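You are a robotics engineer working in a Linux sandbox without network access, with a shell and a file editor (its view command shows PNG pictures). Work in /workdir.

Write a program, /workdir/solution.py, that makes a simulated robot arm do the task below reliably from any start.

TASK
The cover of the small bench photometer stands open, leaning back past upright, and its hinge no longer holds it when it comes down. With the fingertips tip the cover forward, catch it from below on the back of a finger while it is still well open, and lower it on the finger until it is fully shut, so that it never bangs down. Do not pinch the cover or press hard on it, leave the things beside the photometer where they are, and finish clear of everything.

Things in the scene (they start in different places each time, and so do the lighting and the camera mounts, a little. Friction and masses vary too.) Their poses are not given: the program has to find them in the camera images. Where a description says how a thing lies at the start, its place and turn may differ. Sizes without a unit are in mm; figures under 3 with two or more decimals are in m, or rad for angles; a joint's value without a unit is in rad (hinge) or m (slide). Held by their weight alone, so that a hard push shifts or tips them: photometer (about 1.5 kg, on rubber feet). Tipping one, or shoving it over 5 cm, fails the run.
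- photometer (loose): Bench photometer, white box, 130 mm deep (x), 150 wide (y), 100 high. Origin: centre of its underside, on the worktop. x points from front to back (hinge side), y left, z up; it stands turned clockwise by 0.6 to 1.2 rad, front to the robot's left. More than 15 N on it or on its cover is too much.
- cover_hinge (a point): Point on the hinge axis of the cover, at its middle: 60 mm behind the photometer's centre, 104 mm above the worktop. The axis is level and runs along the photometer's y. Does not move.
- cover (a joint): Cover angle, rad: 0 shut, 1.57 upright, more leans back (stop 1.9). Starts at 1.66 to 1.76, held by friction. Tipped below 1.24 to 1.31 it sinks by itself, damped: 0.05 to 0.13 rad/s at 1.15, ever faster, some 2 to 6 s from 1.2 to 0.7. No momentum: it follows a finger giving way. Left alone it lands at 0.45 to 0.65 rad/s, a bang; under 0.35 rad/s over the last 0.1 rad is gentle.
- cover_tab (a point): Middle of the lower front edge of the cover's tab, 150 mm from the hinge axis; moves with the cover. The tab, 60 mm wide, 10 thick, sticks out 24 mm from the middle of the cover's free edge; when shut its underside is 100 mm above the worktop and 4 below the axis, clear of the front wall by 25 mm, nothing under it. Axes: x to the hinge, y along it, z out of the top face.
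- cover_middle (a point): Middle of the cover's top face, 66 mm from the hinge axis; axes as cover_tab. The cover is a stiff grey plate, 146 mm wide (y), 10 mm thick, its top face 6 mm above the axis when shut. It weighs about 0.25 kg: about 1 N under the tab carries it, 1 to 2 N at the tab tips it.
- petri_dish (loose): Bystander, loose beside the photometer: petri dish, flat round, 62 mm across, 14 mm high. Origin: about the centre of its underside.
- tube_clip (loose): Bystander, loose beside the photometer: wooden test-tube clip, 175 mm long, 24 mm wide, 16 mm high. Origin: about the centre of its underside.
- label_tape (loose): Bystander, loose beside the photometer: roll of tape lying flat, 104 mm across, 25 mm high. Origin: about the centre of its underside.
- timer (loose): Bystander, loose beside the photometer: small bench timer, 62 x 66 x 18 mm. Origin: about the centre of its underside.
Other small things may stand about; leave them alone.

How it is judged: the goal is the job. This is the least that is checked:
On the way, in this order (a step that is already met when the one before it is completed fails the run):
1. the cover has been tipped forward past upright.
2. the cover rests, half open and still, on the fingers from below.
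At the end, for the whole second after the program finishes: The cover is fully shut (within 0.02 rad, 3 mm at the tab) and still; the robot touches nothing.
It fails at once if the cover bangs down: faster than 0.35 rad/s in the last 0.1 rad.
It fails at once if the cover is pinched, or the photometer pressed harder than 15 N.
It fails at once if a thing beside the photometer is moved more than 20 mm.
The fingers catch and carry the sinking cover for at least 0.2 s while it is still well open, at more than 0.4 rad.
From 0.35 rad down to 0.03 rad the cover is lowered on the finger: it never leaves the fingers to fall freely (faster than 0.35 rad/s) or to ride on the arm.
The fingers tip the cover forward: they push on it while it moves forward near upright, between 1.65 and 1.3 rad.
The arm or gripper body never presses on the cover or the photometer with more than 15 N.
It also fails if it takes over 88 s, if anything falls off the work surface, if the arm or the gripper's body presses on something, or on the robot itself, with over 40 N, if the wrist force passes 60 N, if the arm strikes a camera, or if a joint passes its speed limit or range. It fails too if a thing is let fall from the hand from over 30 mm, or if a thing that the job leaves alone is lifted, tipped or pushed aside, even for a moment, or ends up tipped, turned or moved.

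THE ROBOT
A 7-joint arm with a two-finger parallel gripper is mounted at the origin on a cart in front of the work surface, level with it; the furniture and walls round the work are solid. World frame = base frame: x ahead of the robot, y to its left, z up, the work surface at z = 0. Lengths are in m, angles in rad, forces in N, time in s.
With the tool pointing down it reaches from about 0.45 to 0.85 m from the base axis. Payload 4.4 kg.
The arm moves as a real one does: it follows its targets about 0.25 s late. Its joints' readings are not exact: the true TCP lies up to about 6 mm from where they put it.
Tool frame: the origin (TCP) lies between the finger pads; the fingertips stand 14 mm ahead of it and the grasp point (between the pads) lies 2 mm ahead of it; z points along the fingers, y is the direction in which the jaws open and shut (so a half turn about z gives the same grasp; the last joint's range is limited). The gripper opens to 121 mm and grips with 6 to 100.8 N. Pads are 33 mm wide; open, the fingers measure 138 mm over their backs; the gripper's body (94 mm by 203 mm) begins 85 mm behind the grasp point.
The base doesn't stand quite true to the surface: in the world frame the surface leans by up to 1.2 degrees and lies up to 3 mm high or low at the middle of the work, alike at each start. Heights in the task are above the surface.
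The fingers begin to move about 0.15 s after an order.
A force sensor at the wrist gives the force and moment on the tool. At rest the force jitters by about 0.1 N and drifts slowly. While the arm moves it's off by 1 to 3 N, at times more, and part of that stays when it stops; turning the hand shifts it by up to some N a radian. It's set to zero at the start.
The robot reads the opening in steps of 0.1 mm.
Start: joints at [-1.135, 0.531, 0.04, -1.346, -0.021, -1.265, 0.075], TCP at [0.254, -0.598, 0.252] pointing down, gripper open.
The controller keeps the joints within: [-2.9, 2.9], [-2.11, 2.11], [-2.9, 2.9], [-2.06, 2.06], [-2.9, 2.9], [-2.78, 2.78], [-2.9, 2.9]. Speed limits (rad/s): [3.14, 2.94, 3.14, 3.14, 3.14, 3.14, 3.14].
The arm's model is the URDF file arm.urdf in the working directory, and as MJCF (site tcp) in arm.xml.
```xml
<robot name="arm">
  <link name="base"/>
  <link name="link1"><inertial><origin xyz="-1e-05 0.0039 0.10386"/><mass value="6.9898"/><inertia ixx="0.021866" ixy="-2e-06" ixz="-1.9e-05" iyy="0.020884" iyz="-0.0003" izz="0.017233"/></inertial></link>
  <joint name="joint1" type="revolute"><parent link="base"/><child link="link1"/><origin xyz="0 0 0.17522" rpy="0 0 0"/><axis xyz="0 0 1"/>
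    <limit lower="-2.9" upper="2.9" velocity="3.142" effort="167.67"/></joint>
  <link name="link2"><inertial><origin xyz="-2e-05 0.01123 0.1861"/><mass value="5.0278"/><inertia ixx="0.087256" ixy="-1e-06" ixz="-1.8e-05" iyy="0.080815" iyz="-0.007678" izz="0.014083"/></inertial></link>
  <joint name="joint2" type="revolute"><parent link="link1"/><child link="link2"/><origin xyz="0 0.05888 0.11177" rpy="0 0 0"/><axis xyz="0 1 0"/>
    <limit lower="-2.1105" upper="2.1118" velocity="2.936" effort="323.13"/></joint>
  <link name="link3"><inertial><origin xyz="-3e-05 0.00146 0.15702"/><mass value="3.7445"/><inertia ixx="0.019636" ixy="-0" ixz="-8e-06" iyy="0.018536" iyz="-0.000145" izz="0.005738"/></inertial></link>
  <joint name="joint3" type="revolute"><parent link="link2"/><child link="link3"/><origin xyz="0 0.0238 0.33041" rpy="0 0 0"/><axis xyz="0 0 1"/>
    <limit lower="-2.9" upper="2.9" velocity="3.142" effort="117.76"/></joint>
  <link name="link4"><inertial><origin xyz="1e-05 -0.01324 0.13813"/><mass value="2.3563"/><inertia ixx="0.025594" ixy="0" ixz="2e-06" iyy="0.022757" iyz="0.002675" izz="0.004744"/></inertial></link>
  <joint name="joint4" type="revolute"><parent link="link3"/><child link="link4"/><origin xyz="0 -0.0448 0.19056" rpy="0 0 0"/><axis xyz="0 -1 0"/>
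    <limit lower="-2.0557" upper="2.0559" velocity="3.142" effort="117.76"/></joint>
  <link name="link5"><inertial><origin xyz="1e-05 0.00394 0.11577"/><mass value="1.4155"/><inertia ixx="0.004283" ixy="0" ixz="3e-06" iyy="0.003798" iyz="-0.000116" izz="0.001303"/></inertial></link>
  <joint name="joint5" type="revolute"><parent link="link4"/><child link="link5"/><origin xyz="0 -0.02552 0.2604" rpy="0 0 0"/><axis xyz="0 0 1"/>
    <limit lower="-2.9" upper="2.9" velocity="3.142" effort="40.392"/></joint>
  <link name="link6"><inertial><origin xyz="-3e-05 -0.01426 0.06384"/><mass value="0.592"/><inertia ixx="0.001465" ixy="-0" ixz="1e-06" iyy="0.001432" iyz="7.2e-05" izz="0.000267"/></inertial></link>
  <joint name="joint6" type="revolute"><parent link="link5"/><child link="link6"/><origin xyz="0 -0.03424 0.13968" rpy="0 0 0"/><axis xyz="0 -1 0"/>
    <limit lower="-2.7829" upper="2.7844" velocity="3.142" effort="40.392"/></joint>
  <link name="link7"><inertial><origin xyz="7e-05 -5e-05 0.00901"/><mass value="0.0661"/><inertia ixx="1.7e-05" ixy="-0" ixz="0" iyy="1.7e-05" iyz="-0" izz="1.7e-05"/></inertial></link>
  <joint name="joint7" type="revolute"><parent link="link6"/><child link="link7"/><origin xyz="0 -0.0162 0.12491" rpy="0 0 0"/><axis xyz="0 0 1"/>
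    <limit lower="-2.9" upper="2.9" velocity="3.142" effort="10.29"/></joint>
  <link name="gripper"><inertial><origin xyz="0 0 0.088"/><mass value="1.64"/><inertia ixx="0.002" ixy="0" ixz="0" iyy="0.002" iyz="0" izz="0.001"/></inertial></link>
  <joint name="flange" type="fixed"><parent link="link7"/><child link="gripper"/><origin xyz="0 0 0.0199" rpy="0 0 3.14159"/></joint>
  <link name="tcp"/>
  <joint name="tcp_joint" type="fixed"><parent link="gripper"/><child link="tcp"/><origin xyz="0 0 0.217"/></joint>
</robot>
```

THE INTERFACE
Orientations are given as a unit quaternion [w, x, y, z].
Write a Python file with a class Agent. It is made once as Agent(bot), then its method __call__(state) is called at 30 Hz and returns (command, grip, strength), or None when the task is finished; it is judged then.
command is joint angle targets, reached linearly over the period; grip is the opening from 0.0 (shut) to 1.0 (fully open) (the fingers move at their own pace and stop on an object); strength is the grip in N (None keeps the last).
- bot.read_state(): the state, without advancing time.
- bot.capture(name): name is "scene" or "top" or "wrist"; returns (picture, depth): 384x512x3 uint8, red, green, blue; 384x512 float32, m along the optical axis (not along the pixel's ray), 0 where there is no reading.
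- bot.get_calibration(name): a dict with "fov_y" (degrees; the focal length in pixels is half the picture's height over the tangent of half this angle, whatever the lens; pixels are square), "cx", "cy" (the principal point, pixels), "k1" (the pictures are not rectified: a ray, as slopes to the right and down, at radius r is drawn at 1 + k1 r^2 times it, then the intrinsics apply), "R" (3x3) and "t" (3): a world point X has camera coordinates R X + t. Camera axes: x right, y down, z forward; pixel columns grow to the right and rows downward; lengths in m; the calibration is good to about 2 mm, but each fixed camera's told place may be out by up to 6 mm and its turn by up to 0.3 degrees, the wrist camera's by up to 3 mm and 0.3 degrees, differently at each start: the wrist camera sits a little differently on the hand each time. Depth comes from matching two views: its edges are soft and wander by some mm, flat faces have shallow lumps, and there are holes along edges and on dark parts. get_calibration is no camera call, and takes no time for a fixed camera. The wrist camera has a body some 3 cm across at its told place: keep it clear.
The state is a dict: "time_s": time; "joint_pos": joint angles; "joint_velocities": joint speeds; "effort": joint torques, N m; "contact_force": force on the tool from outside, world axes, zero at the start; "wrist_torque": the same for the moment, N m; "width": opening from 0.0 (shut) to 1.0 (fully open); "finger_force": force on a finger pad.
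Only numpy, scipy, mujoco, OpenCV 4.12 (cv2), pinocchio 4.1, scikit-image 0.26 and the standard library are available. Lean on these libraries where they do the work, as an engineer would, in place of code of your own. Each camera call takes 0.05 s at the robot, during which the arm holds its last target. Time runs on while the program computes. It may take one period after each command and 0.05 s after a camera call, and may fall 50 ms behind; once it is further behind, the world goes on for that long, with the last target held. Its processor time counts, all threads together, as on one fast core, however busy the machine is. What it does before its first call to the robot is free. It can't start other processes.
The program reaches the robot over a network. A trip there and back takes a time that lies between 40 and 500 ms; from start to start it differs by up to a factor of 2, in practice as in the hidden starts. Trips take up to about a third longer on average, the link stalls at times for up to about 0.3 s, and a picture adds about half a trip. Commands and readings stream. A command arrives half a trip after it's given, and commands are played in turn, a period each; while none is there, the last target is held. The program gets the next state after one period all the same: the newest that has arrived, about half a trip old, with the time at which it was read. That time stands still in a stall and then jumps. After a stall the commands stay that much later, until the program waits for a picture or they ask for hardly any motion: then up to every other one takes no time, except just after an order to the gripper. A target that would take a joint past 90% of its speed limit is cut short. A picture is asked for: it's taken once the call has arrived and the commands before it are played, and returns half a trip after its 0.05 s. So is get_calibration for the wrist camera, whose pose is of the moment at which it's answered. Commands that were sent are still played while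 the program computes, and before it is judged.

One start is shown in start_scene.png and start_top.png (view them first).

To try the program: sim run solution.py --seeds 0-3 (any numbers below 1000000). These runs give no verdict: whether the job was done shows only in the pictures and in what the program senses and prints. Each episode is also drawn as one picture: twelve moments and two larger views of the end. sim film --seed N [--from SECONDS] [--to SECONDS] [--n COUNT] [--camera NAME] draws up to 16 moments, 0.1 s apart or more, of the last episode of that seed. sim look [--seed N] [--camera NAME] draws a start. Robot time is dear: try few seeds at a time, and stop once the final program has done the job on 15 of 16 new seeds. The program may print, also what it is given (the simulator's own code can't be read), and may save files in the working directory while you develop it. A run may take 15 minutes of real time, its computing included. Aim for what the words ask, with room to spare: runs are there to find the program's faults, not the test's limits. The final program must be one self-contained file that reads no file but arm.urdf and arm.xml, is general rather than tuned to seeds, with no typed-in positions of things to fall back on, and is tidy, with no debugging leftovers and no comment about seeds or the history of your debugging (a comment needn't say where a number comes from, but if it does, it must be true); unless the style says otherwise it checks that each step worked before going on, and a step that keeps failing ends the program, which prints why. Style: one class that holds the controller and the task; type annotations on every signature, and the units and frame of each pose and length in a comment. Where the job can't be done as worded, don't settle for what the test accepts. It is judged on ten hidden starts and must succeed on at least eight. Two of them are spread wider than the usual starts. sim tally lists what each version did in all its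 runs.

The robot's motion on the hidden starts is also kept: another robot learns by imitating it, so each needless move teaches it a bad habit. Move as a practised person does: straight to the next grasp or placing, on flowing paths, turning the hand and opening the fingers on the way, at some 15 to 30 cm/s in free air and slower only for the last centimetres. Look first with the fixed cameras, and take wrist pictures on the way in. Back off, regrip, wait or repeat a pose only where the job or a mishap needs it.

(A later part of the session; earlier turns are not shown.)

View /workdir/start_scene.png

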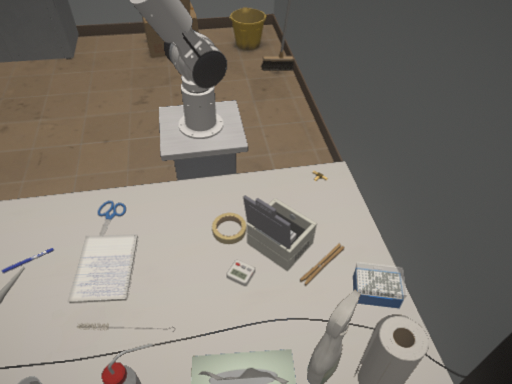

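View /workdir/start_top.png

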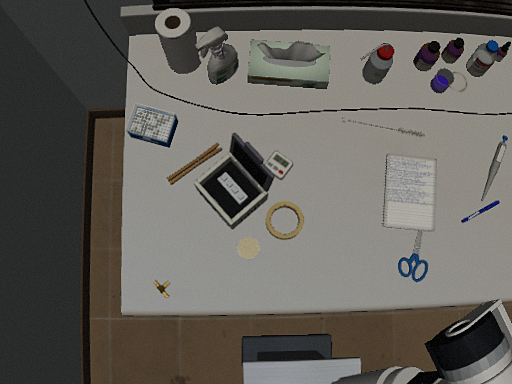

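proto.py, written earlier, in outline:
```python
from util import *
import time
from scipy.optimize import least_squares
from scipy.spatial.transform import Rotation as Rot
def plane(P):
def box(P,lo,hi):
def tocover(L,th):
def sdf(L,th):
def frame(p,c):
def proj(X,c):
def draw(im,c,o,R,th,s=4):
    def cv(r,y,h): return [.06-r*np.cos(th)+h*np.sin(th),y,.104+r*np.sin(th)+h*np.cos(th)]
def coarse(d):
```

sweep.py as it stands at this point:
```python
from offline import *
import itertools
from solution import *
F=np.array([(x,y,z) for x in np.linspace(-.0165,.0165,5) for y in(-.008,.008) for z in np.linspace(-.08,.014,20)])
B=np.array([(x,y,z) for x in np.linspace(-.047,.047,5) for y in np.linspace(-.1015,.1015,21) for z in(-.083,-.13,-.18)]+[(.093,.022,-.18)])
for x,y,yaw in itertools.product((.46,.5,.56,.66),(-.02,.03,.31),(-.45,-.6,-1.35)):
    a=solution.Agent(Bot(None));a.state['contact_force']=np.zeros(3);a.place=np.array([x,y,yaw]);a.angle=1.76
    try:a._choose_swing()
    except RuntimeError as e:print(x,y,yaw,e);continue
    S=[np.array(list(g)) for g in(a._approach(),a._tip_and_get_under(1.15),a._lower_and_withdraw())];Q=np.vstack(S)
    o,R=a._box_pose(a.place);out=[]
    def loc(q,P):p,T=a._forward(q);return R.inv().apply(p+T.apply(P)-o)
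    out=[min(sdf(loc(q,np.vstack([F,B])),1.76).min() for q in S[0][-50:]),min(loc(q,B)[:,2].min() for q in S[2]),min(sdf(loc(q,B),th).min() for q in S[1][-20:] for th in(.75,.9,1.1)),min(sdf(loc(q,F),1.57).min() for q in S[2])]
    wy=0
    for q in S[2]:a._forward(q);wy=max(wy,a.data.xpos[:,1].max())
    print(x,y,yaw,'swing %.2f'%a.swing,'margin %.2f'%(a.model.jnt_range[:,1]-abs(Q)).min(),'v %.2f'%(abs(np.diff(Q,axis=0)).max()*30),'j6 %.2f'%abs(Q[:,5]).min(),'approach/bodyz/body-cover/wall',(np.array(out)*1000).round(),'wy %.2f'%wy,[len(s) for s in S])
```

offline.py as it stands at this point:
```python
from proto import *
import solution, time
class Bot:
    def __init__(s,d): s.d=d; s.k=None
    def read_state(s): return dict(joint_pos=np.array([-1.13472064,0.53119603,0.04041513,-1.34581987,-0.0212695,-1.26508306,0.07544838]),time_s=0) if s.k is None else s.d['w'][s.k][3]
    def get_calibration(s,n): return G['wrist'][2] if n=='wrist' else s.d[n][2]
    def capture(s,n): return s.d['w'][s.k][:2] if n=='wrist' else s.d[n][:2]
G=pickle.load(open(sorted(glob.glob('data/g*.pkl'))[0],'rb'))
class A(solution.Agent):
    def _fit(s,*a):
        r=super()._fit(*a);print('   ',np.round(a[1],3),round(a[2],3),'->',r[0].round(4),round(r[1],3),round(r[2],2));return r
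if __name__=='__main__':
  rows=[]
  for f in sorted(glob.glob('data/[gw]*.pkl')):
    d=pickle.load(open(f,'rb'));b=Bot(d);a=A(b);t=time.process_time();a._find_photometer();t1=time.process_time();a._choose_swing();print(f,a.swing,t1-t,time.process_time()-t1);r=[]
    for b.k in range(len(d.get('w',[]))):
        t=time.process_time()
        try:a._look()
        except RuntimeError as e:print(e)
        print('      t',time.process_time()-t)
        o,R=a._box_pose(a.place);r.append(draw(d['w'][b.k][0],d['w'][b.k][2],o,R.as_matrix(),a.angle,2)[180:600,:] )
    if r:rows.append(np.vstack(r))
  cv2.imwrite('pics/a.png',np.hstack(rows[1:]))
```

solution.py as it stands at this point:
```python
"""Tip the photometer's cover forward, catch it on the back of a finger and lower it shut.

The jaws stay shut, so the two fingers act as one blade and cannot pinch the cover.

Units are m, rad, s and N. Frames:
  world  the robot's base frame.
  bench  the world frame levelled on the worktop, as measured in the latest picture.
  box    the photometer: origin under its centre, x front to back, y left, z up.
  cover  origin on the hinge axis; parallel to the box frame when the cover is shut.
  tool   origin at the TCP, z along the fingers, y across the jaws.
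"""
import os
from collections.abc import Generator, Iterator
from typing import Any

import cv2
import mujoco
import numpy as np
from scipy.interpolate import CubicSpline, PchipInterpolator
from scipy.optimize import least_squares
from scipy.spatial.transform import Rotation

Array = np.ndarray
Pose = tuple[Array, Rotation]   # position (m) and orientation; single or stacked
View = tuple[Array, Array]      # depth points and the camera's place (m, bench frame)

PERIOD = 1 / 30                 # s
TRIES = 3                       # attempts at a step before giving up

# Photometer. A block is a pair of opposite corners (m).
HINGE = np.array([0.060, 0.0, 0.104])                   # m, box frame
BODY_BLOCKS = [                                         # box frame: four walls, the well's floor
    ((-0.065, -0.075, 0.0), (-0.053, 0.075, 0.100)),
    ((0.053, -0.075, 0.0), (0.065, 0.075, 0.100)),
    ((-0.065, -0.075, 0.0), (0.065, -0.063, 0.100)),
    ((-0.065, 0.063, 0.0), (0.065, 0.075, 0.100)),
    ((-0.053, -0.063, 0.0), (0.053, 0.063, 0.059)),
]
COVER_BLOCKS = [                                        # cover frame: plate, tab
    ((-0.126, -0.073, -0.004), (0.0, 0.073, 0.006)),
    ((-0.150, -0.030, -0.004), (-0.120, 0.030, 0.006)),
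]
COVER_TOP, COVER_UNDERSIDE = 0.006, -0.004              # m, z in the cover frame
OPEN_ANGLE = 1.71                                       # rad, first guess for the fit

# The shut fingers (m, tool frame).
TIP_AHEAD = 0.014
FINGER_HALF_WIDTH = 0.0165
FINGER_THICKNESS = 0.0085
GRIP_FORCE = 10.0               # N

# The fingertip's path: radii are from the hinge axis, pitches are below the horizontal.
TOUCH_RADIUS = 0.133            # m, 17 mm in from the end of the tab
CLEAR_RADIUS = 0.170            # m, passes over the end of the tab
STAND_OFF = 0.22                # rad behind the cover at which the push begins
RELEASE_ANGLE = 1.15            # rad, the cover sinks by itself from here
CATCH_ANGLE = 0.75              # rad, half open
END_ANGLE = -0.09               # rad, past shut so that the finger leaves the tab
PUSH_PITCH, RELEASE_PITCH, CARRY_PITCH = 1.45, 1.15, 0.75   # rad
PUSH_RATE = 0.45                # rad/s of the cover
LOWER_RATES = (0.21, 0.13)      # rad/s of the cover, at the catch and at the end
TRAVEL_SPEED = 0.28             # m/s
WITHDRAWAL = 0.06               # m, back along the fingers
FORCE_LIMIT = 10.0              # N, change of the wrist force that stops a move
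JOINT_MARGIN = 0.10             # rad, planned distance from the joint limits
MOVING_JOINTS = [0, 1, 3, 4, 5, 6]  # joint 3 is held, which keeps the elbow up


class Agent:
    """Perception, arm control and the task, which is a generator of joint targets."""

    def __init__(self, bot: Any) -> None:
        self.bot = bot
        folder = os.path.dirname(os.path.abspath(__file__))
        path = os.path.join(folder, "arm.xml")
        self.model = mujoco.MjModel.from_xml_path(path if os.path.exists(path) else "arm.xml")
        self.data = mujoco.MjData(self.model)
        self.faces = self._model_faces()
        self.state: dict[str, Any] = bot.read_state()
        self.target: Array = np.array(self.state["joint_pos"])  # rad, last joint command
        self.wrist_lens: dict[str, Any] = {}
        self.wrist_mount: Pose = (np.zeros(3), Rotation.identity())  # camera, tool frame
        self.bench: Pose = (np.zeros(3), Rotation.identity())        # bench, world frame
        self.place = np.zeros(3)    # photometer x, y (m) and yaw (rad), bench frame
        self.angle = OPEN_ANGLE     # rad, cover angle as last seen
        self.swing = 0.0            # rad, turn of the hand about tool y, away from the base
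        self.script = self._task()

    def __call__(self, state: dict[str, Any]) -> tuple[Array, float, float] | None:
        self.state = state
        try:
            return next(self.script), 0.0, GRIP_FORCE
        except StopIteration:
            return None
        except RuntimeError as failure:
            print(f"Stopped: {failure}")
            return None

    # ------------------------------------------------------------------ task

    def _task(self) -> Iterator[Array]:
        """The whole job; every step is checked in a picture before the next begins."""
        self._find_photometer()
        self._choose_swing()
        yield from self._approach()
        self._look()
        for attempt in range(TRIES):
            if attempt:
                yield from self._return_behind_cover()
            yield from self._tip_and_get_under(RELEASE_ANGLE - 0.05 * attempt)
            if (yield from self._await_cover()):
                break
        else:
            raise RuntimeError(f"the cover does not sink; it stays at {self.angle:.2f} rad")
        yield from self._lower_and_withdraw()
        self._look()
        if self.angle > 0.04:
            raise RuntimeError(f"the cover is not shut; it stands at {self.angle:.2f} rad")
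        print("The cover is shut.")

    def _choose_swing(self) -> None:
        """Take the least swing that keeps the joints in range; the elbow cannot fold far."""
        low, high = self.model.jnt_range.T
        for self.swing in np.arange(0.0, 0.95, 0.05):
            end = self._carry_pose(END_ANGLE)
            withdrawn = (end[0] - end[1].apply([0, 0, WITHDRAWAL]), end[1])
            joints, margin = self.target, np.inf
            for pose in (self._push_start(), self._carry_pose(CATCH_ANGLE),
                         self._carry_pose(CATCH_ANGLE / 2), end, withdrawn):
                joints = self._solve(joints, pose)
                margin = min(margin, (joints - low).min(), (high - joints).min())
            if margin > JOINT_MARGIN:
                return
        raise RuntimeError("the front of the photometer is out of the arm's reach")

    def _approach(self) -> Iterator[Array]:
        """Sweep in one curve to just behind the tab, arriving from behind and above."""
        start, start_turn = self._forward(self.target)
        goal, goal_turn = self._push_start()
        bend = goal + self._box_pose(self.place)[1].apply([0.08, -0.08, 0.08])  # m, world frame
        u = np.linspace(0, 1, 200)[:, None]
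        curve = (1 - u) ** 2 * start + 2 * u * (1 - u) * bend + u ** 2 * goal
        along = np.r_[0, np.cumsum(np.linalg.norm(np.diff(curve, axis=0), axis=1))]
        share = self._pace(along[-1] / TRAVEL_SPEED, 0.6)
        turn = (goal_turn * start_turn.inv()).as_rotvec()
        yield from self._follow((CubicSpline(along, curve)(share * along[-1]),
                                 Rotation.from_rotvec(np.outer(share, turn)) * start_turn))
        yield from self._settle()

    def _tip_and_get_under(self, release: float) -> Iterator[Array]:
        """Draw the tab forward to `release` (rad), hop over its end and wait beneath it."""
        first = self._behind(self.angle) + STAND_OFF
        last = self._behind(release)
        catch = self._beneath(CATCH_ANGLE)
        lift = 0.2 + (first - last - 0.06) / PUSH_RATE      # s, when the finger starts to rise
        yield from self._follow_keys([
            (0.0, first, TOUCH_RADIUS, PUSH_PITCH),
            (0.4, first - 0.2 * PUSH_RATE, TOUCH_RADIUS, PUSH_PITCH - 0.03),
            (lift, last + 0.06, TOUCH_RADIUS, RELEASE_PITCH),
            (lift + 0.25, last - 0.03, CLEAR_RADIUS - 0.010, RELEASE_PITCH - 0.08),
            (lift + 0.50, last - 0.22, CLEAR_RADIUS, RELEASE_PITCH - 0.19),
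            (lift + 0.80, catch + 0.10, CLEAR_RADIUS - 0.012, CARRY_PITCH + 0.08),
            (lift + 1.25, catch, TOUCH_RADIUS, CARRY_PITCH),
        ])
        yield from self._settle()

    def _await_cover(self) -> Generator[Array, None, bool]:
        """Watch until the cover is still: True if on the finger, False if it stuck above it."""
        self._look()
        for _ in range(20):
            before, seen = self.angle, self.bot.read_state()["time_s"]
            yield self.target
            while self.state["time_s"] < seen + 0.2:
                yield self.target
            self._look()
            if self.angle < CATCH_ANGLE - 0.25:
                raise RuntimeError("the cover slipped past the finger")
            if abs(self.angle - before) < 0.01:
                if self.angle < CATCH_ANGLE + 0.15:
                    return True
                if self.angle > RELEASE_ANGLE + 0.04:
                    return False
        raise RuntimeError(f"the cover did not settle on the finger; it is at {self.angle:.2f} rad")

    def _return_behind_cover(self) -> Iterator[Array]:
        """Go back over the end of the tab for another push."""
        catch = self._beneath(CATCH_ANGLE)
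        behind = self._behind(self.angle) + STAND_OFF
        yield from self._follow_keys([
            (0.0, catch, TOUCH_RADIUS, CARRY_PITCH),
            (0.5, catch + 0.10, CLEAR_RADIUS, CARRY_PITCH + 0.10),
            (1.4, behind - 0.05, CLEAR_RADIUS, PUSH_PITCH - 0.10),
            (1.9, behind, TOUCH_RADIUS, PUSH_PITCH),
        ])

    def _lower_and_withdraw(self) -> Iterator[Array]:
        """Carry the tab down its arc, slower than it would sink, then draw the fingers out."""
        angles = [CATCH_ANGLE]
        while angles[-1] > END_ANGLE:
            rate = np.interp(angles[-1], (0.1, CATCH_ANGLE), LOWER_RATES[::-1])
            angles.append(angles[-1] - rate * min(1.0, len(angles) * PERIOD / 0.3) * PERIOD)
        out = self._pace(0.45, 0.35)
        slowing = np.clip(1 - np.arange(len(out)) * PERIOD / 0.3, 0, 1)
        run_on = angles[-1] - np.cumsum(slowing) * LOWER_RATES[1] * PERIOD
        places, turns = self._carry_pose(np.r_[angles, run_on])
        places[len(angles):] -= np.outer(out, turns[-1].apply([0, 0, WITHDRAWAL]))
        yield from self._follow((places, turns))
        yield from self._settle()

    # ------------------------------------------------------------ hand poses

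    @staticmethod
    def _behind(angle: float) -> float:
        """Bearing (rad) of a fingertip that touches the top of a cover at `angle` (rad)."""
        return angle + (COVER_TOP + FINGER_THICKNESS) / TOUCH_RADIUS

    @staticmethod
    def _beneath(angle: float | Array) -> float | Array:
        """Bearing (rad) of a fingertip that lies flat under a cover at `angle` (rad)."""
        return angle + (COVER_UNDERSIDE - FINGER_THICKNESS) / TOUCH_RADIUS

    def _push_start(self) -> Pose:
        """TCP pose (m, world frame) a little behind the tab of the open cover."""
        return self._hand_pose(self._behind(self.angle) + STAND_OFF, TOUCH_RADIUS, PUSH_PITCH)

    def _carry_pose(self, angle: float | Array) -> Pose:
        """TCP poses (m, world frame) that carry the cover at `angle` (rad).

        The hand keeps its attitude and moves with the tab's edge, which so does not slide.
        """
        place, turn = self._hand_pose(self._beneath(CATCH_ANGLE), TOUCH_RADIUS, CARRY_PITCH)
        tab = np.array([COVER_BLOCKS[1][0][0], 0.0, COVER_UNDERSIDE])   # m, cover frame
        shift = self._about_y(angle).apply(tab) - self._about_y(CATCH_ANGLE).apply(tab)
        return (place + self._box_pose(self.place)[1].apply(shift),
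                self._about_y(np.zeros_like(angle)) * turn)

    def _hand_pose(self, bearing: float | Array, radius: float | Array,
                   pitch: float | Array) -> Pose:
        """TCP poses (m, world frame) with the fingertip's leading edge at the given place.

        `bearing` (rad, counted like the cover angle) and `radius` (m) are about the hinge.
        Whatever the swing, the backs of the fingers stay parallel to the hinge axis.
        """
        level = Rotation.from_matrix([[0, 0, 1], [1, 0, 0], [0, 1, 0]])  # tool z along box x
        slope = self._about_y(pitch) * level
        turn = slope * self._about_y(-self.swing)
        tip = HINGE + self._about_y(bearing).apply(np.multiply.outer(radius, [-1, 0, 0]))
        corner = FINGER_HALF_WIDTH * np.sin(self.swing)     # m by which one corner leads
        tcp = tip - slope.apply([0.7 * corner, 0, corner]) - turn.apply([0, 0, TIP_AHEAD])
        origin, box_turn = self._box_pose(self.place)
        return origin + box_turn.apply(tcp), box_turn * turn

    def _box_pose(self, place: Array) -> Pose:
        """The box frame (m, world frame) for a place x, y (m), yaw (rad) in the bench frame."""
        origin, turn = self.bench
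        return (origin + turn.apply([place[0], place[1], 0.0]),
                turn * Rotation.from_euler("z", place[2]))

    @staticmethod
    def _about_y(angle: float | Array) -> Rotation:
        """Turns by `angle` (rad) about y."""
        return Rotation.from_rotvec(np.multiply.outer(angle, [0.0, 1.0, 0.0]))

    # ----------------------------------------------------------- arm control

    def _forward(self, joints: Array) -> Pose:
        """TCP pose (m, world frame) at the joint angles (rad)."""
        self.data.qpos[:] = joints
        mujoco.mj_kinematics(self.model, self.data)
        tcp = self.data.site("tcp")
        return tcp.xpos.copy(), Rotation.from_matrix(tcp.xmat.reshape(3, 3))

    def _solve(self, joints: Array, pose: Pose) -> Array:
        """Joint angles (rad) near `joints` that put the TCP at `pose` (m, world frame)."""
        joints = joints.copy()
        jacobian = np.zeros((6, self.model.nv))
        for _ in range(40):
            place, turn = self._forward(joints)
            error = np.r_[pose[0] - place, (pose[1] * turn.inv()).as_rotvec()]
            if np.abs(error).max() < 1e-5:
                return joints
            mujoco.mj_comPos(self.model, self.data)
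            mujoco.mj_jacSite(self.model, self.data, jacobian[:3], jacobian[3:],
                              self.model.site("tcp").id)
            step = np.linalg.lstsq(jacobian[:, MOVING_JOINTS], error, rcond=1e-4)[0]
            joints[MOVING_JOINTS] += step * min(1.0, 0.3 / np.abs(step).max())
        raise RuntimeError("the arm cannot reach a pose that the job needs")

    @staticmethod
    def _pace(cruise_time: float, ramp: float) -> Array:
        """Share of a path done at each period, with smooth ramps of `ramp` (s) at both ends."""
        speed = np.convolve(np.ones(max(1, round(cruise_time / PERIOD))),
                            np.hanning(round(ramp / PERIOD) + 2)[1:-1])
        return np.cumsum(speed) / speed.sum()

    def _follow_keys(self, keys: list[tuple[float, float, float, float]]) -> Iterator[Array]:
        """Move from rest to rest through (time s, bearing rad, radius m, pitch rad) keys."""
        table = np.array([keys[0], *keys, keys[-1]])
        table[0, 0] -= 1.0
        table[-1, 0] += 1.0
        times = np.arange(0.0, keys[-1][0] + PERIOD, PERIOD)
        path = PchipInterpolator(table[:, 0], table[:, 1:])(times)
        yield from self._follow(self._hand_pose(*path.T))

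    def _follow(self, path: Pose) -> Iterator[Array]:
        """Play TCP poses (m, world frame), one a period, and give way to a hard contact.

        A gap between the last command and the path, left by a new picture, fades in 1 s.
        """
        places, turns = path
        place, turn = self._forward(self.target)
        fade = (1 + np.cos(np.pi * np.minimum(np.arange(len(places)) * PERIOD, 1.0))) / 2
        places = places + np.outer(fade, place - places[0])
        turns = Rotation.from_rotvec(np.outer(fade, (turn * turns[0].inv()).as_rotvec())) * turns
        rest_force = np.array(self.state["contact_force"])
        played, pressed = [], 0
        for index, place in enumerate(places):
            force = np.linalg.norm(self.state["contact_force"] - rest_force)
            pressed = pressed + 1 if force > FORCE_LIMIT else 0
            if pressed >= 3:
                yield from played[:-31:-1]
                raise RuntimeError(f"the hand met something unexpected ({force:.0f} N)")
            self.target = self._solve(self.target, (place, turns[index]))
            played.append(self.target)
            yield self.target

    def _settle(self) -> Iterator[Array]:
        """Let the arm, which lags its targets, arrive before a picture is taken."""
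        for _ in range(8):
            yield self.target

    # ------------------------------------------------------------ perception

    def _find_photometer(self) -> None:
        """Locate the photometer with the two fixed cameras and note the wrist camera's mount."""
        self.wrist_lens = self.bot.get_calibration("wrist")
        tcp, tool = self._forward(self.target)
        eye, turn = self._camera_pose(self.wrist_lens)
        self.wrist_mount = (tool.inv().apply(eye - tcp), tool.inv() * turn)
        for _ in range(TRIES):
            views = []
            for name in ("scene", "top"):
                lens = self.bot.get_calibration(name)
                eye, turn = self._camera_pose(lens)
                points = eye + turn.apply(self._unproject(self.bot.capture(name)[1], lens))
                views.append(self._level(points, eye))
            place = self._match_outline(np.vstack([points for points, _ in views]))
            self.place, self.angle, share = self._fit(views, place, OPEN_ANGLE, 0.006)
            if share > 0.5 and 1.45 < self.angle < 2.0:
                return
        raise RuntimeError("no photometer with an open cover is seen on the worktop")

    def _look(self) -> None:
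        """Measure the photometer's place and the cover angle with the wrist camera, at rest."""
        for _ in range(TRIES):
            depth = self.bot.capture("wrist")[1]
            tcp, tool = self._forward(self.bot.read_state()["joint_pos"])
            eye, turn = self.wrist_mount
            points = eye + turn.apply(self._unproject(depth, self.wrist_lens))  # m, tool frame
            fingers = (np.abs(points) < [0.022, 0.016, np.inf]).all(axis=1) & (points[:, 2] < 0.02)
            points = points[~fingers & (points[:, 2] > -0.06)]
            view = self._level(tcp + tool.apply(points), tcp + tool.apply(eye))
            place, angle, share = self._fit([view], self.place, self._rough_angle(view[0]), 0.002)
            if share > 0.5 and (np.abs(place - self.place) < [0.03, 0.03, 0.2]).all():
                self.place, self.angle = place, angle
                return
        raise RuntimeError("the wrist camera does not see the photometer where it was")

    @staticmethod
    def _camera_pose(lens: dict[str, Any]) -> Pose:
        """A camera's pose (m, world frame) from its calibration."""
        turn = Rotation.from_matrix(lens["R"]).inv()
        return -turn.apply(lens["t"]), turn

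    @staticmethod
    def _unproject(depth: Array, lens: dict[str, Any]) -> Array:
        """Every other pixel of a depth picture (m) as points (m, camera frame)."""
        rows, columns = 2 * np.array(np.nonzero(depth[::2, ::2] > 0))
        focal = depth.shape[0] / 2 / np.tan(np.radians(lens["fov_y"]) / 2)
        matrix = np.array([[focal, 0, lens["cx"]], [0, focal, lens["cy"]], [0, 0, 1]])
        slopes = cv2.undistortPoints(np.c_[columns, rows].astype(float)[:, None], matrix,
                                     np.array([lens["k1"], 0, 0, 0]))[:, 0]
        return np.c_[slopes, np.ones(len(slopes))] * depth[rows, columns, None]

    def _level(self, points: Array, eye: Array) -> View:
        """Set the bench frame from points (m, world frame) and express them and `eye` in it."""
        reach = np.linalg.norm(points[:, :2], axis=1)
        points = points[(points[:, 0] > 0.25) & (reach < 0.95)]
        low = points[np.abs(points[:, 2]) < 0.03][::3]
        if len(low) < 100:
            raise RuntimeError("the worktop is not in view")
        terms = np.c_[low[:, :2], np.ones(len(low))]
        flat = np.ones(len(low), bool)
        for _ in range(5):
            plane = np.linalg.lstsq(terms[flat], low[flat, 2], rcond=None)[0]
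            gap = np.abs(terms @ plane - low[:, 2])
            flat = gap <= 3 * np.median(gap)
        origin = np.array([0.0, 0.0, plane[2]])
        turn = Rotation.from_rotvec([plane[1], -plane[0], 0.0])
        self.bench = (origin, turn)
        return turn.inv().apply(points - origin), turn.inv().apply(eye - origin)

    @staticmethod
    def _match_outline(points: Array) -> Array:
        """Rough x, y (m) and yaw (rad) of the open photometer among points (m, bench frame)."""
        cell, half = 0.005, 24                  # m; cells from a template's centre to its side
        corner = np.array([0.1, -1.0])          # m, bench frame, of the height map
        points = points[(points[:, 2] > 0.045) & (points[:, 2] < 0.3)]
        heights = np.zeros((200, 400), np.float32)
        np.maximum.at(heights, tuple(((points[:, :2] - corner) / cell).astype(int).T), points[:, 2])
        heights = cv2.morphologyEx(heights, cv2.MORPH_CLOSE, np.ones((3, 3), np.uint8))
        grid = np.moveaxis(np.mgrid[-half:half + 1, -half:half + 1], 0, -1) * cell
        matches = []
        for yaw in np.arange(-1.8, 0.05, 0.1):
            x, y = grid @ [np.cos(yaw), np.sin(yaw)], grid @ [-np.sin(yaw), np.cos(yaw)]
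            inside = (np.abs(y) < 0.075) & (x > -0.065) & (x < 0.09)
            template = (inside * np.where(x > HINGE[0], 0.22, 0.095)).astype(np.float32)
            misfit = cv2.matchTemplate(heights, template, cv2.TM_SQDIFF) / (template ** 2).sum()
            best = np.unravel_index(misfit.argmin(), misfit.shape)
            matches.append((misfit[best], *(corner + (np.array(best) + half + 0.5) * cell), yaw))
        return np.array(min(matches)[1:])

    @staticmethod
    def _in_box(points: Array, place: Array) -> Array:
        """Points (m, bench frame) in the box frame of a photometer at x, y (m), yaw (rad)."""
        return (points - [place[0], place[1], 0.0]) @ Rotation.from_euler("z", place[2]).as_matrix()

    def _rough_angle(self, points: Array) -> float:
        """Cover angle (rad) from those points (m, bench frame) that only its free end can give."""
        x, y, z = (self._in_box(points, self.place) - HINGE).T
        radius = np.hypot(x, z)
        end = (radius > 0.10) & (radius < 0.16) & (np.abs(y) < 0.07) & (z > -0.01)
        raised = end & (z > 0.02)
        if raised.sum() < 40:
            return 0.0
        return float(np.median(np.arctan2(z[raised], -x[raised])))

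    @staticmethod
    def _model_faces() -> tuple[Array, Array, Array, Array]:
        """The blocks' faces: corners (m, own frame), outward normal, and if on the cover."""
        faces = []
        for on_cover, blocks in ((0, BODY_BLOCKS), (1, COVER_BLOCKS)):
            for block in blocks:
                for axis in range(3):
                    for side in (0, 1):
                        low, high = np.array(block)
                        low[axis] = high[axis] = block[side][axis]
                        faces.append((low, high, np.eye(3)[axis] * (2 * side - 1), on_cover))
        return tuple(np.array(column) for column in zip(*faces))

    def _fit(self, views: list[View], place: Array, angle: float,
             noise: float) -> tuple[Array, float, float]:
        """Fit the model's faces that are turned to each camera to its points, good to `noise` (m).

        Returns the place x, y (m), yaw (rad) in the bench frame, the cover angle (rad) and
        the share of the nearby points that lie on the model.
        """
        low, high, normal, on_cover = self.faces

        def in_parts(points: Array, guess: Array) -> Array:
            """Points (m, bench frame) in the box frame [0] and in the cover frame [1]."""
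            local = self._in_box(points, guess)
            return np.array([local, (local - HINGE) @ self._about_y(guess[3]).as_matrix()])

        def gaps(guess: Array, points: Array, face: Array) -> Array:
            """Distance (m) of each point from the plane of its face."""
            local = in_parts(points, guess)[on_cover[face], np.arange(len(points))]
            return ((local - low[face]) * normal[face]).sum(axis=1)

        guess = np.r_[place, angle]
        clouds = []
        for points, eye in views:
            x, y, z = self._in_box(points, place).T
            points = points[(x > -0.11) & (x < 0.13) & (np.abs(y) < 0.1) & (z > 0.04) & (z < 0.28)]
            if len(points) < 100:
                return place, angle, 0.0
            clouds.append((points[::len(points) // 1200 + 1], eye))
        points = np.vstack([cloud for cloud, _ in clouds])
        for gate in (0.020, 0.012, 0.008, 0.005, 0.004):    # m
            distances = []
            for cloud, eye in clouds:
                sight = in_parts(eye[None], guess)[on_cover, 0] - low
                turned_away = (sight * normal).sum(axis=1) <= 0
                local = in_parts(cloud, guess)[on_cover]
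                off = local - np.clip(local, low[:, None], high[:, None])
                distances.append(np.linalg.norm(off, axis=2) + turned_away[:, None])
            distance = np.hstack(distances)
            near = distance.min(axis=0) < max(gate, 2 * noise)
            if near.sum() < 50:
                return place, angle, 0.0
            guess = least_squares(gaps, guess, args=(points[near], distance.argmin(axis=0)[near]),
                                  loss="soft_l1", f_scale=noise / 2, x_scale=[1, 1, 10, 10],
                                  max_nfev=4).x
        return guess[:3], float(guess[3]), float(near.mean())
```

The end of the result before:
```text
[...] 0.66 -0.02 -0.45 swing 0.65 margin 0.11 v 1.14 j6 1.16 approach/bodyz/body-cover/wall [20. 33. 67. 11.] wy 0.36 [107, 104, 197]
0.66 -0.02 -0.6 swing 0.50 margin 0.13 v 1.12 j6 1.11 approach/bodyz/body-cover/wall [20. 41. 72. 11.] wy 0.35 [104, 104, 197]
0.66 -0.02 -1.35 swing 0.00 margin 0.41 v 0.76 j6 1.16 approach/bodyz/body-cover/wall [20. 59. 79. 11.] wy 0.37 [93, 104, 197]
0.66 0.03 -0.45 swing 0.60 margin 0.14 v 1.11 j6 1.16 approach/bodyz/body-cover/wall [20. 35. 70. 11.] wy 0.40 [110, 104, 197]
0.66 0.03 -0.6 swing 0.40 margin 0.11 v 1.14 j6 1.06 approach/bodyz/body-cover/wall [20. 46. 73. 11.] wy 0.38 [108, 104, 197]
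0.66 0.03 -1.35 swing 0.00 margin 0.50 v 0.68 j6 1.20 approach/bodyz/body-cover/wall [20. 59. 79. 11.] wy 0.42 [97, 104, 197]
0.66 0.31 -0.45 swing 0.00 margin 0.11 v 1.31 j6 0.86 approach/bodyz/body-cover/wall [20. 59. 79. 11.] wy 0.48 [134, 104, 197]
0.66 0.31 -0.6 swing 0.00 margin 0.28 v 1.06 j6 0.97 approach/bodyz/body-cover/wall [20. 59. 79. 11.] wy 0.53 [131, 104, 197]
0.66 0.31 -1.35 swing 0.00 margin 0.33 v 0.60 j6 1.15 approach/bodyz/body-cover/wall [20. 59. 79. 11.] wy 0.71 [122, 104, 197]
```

```bash
cd /workdir; python - <<'E'
s=open('solution.py').read()
s=s.replace("""        for self.swing in np.arange(0.0, 0.95, 0.05):
""","""        for swing in np.arange(0.0, 1.15, 0.05):
            self.swing = swing
            self.pitch = CARRY_PITCH + 0.4 * max(0.0, swing - 0.5)  # keeps the hand's body high
""")
s=s.replace("""        self.script = self._task()
""","""        self.pitch = CARRY_PITCH    # rad, of the backs of the fingers while they carry
        self.script = self._task()
""")
s=s.replace("RELEASE_PITCH - 0.08),","0.8 * RELEASE_PITCH + 0.2 * self.pitch),").replace("RELEASE_PITCH - 0.19),","0.5 * RELEASE_PITCH + 0.5 * self.pitch),").replace("CARRY_PITCH + 0.08),","0.2 * RELEASE_PITCH + 0.8 * self.pitch),")
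s=s.replace("TOUCH_RADIUS, CARRY_PITCH)","TOUCH_RADIUS, self.pitch)").replace("CARRY_PITCH + 0.10","self.pitch + 0.10")
open('solution.py','w').write(s)
E
OMP_NUM_THREADS=1 python sweep.py | awk '$5>0.5 || /reach/'
cat > mkdev.sh <<'X'
# builds dev.py = solution + logging wrapper ($1: extra methods)
sed 's/^class Agent:/class Base:/' solution.py > dev.py
cat >> dev.py <<E

import pickle
class Tap:
    def __init__(s,b): s.b=b; s.pics=[]
    def __getattr__(s,n): return getattr(s.b,n)
    def capture(s,n):
        r=s.b.capture(n); s.pics.append((n,r)); return r
class Agent(Base):
    def __init__(s,bot): super().__init__(Tap(bot)); s.log=[]; s.looks=[]
    def _fit(s,*a):
        r=super()._fit(*a); st=s.bot.read_state()
        print('t %.2f'%st['time_s'],r[0].round(4),'ang %.3f (rough %.3f) share %.2f'%(r[1],a[2],r[2]),'swing %.2f'%s.swing)
        s.looks.append((len(s.log),st,r,s.bench,s.bot.pics[-1])); return r
    def __call__(s,st):
        r=super().__call__(st); s.log.append((st,s.target.copy()))
        if r is None:
            pickle.dump(dict(log=s.log,looks=s.looks,swing=s.swing,pitch=s.pitch,mount=s.wrist_mount,lens=s.wrist_lens),open('/workdir/data/r%.3f_%.3f.pkl'%tuple(s.looks[0][2][0][:2]),'wb'))
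        return r
$1
E
X
sh mkdev.sh; sim run dev.py --seeds 0-1
```

```text
0.46 -0.02 -0.45 swing 1.10 margin 0.12 v 0.73 j6 1.27 approach/bodyz/body-cover/wall [ 6. 25. 30. 10.] wy 0.41 [93, 104, 197]
0.46 -0.02 -0.6 swing 0.95 margin 0.13 v 0.70 j6 1.27 approach/bodyz/body-cover/wall [20. 31. 41. 10.] wy 0.41 [91, 104, 197]
0.46 0.03 -0.45 swing 1.00 margin 0.14 v 0.70 j6 1.27 approach/bodyz/body-cover/wall [14. 29. 37. 10.] wy 0.45 [98, 104, 197]
0.46 0.03 -0.6 swing 0.80 margin 0.10 v 0.70 j6 1.27 approach/bodyz/body-cover/wall [20. 36. 54. 11.] wy 0.44 [95, 104, 197]
0.5 -0.02 -0.45 swing 1.00 margin 0.12 v 0.70 j6 1.27 approach/bodyz/body-cover/wall [14. 29. 37. 10.] wy 0.40 [96, 104, 197]
0.5 -0.02 -0.6 swing 0.85 margin 0.13 v 0.69 j6 1.27 approach/bodyz/body-cover/wall [20. 35. 50. 11.] wy 0.40 [93, 104, 197]
0.5 0.03 -0.45 swing 0.90 margin 0.13 v 0.68 j6 1.27 approach/bodyz/body-cover/wall [20. 33. 45. 11.] wy 0.44 [100, 104, 197]
0.5 0.03 -0.6 swing 0.75 margin 0.14 v 0.74 j6 1.27 approach/bodyz/body-cover/wall [20. 38. 58. 11.] wy 0.44 [98, 104, 197]
0.56 -0.02 -0.45 swing 0.85 margin 0.11 v 0.75 j6 1.27 approach/bodyz/body-cover/wall [20. 35. 50. 11.] wy 0.39 [99, 104, 197]
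0.56 -0.02 -0.6 swing 0.70 margin 0.12 v 0.83 j6 1.24 approach/bodyz/body-cover/wall [20. 39. 62. 11.] wy 0.38 [97, 104, 197]
0.56 0.03 -0.45 swing 0.75 margin 0.10 v 0.81 j6 1.24 approach/bodyz/body-cover/wall [20. 38. 58. 11.] wy 0.42 [104, 104, 197]
0.56 0.03 -0.6 swing 0.60 margin 0.11 v 0.89 j6 1.21 approach/bodyz/body-cover/wall [20. 40. 69. 11.] wy 0.42 [101, 104, 197]
0.66 -0.02 -0.45 swing 0.65 margin 0.13 v 0.97 j6 1.14 approach/bodyz/body-cover/wall [20. 40. 66. 11.] wy 0.35 [107, 104, 197]
0.66 0.03 -0.45 swing 0.55 margin 0.10 v 1.05 j6 1.10 approach/bodyz/body-cover/wall [20. 41. 70. 11.] wy 0.38 [110, 104, 197]
seed 0: ran (19.5 s)
  peaks (forces smoothed over 0.04 s; joint_speed as a share of its limit): {'wrist_N': 1.47, 'joint_speed': 0.22}
  printed:
    t 0.72 [ 0.6013  0.0982 -1.1604] ang 1.669 (rough 1.710) share 0.82 swing 0.00
    t 4.45 [ 0.6004  0.0952 -1.1793] ang 1.654 (rough 1.695) share 0.76 swing 0.00
    t 8.00 [ 0.6006  0.0931 -1.1928] ang 1.108 (rough 1.103) share 0.84 swing 0.00
    t 8.53 [ 0.6     0.094  -1.1965] ang 1.059 (rough 1.033) share 0.82 swing 0.00
    t 9.07 [ 0.5995  0.0935 -1.1932] ang 0.988 (rough 0.972) share 0.82 swing 0.00
    t 9.62 [ 0.6002  0.0938 -1.1917] ang 0.892 (rough 0.874) share 0.79 swing 0.00
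    t 10.13 [ 0.6004  0.0936 -1.1893] ang 0.776 (rough 0.780) share 0.75 swing 0.00
    t 10.68 [ 0.6003  0.0936 -1.1893] ang 0.745 (rough 0.769) share 0.75 swing 0.00
    t 11.22 [ 0.5998  0.0934 -1.1905] ang 0.745 (rough 0.770) share 0.75 swing 0.00
    t 18.10 [ 0.6002  0.0938 -1.1882] ang 0.002 (rough 0.000) share 0.96 swing 0.00
    The cover is shut.
seed 1: ran (19.92 s, 0.06 s of it while the program computed)
  peaks (forces smoothed over 0.04 s; joint_speed as a share of its limit): {'wrist_N': 2.0, 'joint_speed': 0.29}
  printed:
    t 1.11 [ 0.5768  0.1449 -0.6465] ang 1.706 (rough 1.710) share 0.86 swing 0.00
    t 5.33 [ 0.562   0.1381 -0.6187] ang 1.736 (rough 1.687) share 0.80 swing 0.30
    t 9.26 [ 0.565   0.1318 -0.632 ] ang 0.999 (rough 1.023) share 0.85 swing 0.30
    t 9.93 [ 0.5639  0.1323 -0.6258] ang 0.861 (rough 0.840) share 0.82 swing 0.30
    t 10.62 [ 0.5639  0.1323 -0.627 ] ang 0.728 (rough 0.748) share 0.80 swing 0.30
    t 11.33 [ 0.5642  0.1324 -0.6263] ang 0.728 (rough 0.746) share 0.80 swing 0.30
    t 18.42 [ 0.5655  0.1331 -0.6294] ang 0.013 (rough 0.000) share 0.98 swing 0.30
    The cover is shut.
seed 0 drawn, picture: /workdir/pics/film_11_0.png
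seed 1 drawn, picture: /workdir/pics/film_11_1.png
2 run
```

View /workdir/pics/film_11_1.png

```bash
cd /workdir; sim film --seed 1 --from 5.5 --to 9.25 --n 16 --camera wrist; cp pics/$(ls -t pics | head -1) pics/f1.png; sim film --seed 1 --from 10.5 --to 18.3 --n 16 --camera wrist;  cp pics/$(ls -t pics | head -1) pics/f2.png
cat > ana.py <<'E'
from proto import *
import sys, solution
from offline import Bot
def plot(series,t,H=170,W=900):
    out=[]
    for name,Y,lo,hi in series:
        im=np.full((H,W,3),255,np.uint8);X=((t-4)/(t[-1]-4)*(W-1))
        for s in range(4,int(t[-1])+1):
            x=int((s-4)/(t[-1]-4)*(W-1));im[:,x]=220;cv2.putText(im,str(s),(x,H-3),0,.35,(0,0,0))
        im[int(hi/(hi-lo)*(H-1)) if lo<0<hi else 0]=180;im[0]=0
        for y,c in zip(np.atleast_2d(Y.T),[(0,0,255),(0,150,0),(255,0,0)]): cv2.polylines(im,[np.c_[X,np.clip((hi-y)/(hi-lo),0,1)*(H-1)].astype(np.int32)],False,c)
        cv2.putText(im,f'{name} [{lo},{hi}]',(5,14),0,.45,(0,0,0));out.append(im)
    return np.vstack(out)
def load(f):
    d=pickle.load(open(f,'rb'));a=solution.Agent(Bot(None));a.bench=d['looks'][-2][3];o,R=a._box_pose(d['looks'][-2][2][0]);R=R.as_matrix()
    t=np.array([s['time_s'] for s,_ in d['log']]);t,i=np.unique(t,return_index=True);S=[d['log'][k][0] for k in i]
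    tip=[];M=[]
    for s in S:
        p,T=fk(s['joint_pos']);tip.append((p+T@[.0165,0,.014]-o)@R-[.06,0,.104]);M.append(s['wrist_torque']@T)
    return d,t,np.array(tip),np.array([s['contact_force'] for s in S])@R,np.array(M)
if __name__=='__main__':
  ims=[]
  for f in sys.argv[1:]:
    d,t,tip,F,M=load(f);phi=np.arctan2(tip[:,2],-tip[:,0]);r=np.hypot(tip[:,0],tip[:,2]);k=np.searchsorted(t,4)
    ims.append(plot([('phi',phi,-.3,2.1),('r',r,.12,.18),('rate',np.gradient(phi,t),-.5,.1),('F',F-F[k+15],-3,3),('M',M-M[k+15],-.5,.5)],t))
  cv2.imwrite('pics/a.png',np.vstack([np.hstack(ims[i:i+2]) for i in range(0,len(ims),2)]))
E
python ana.py data/r*.pkl
```

View /workdir/pics/f1.png

View /workdir/pics/f2.png

View /workdir/pics/a.png

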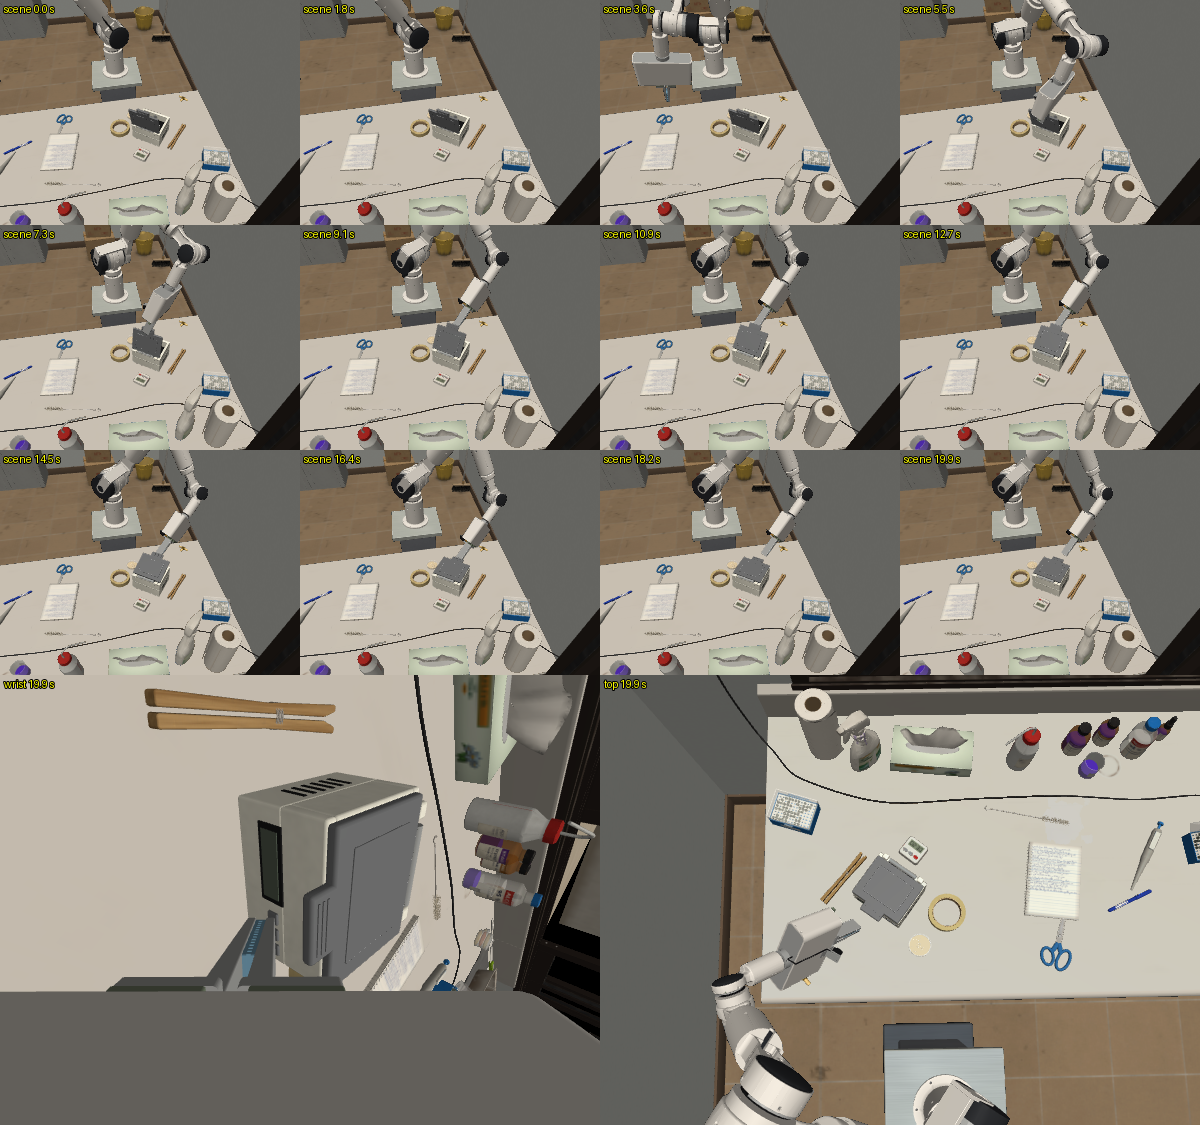

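```text
picture: /workdir/pics/part_0_1.png
picture: /workdir/pics/part_1_1.png
```

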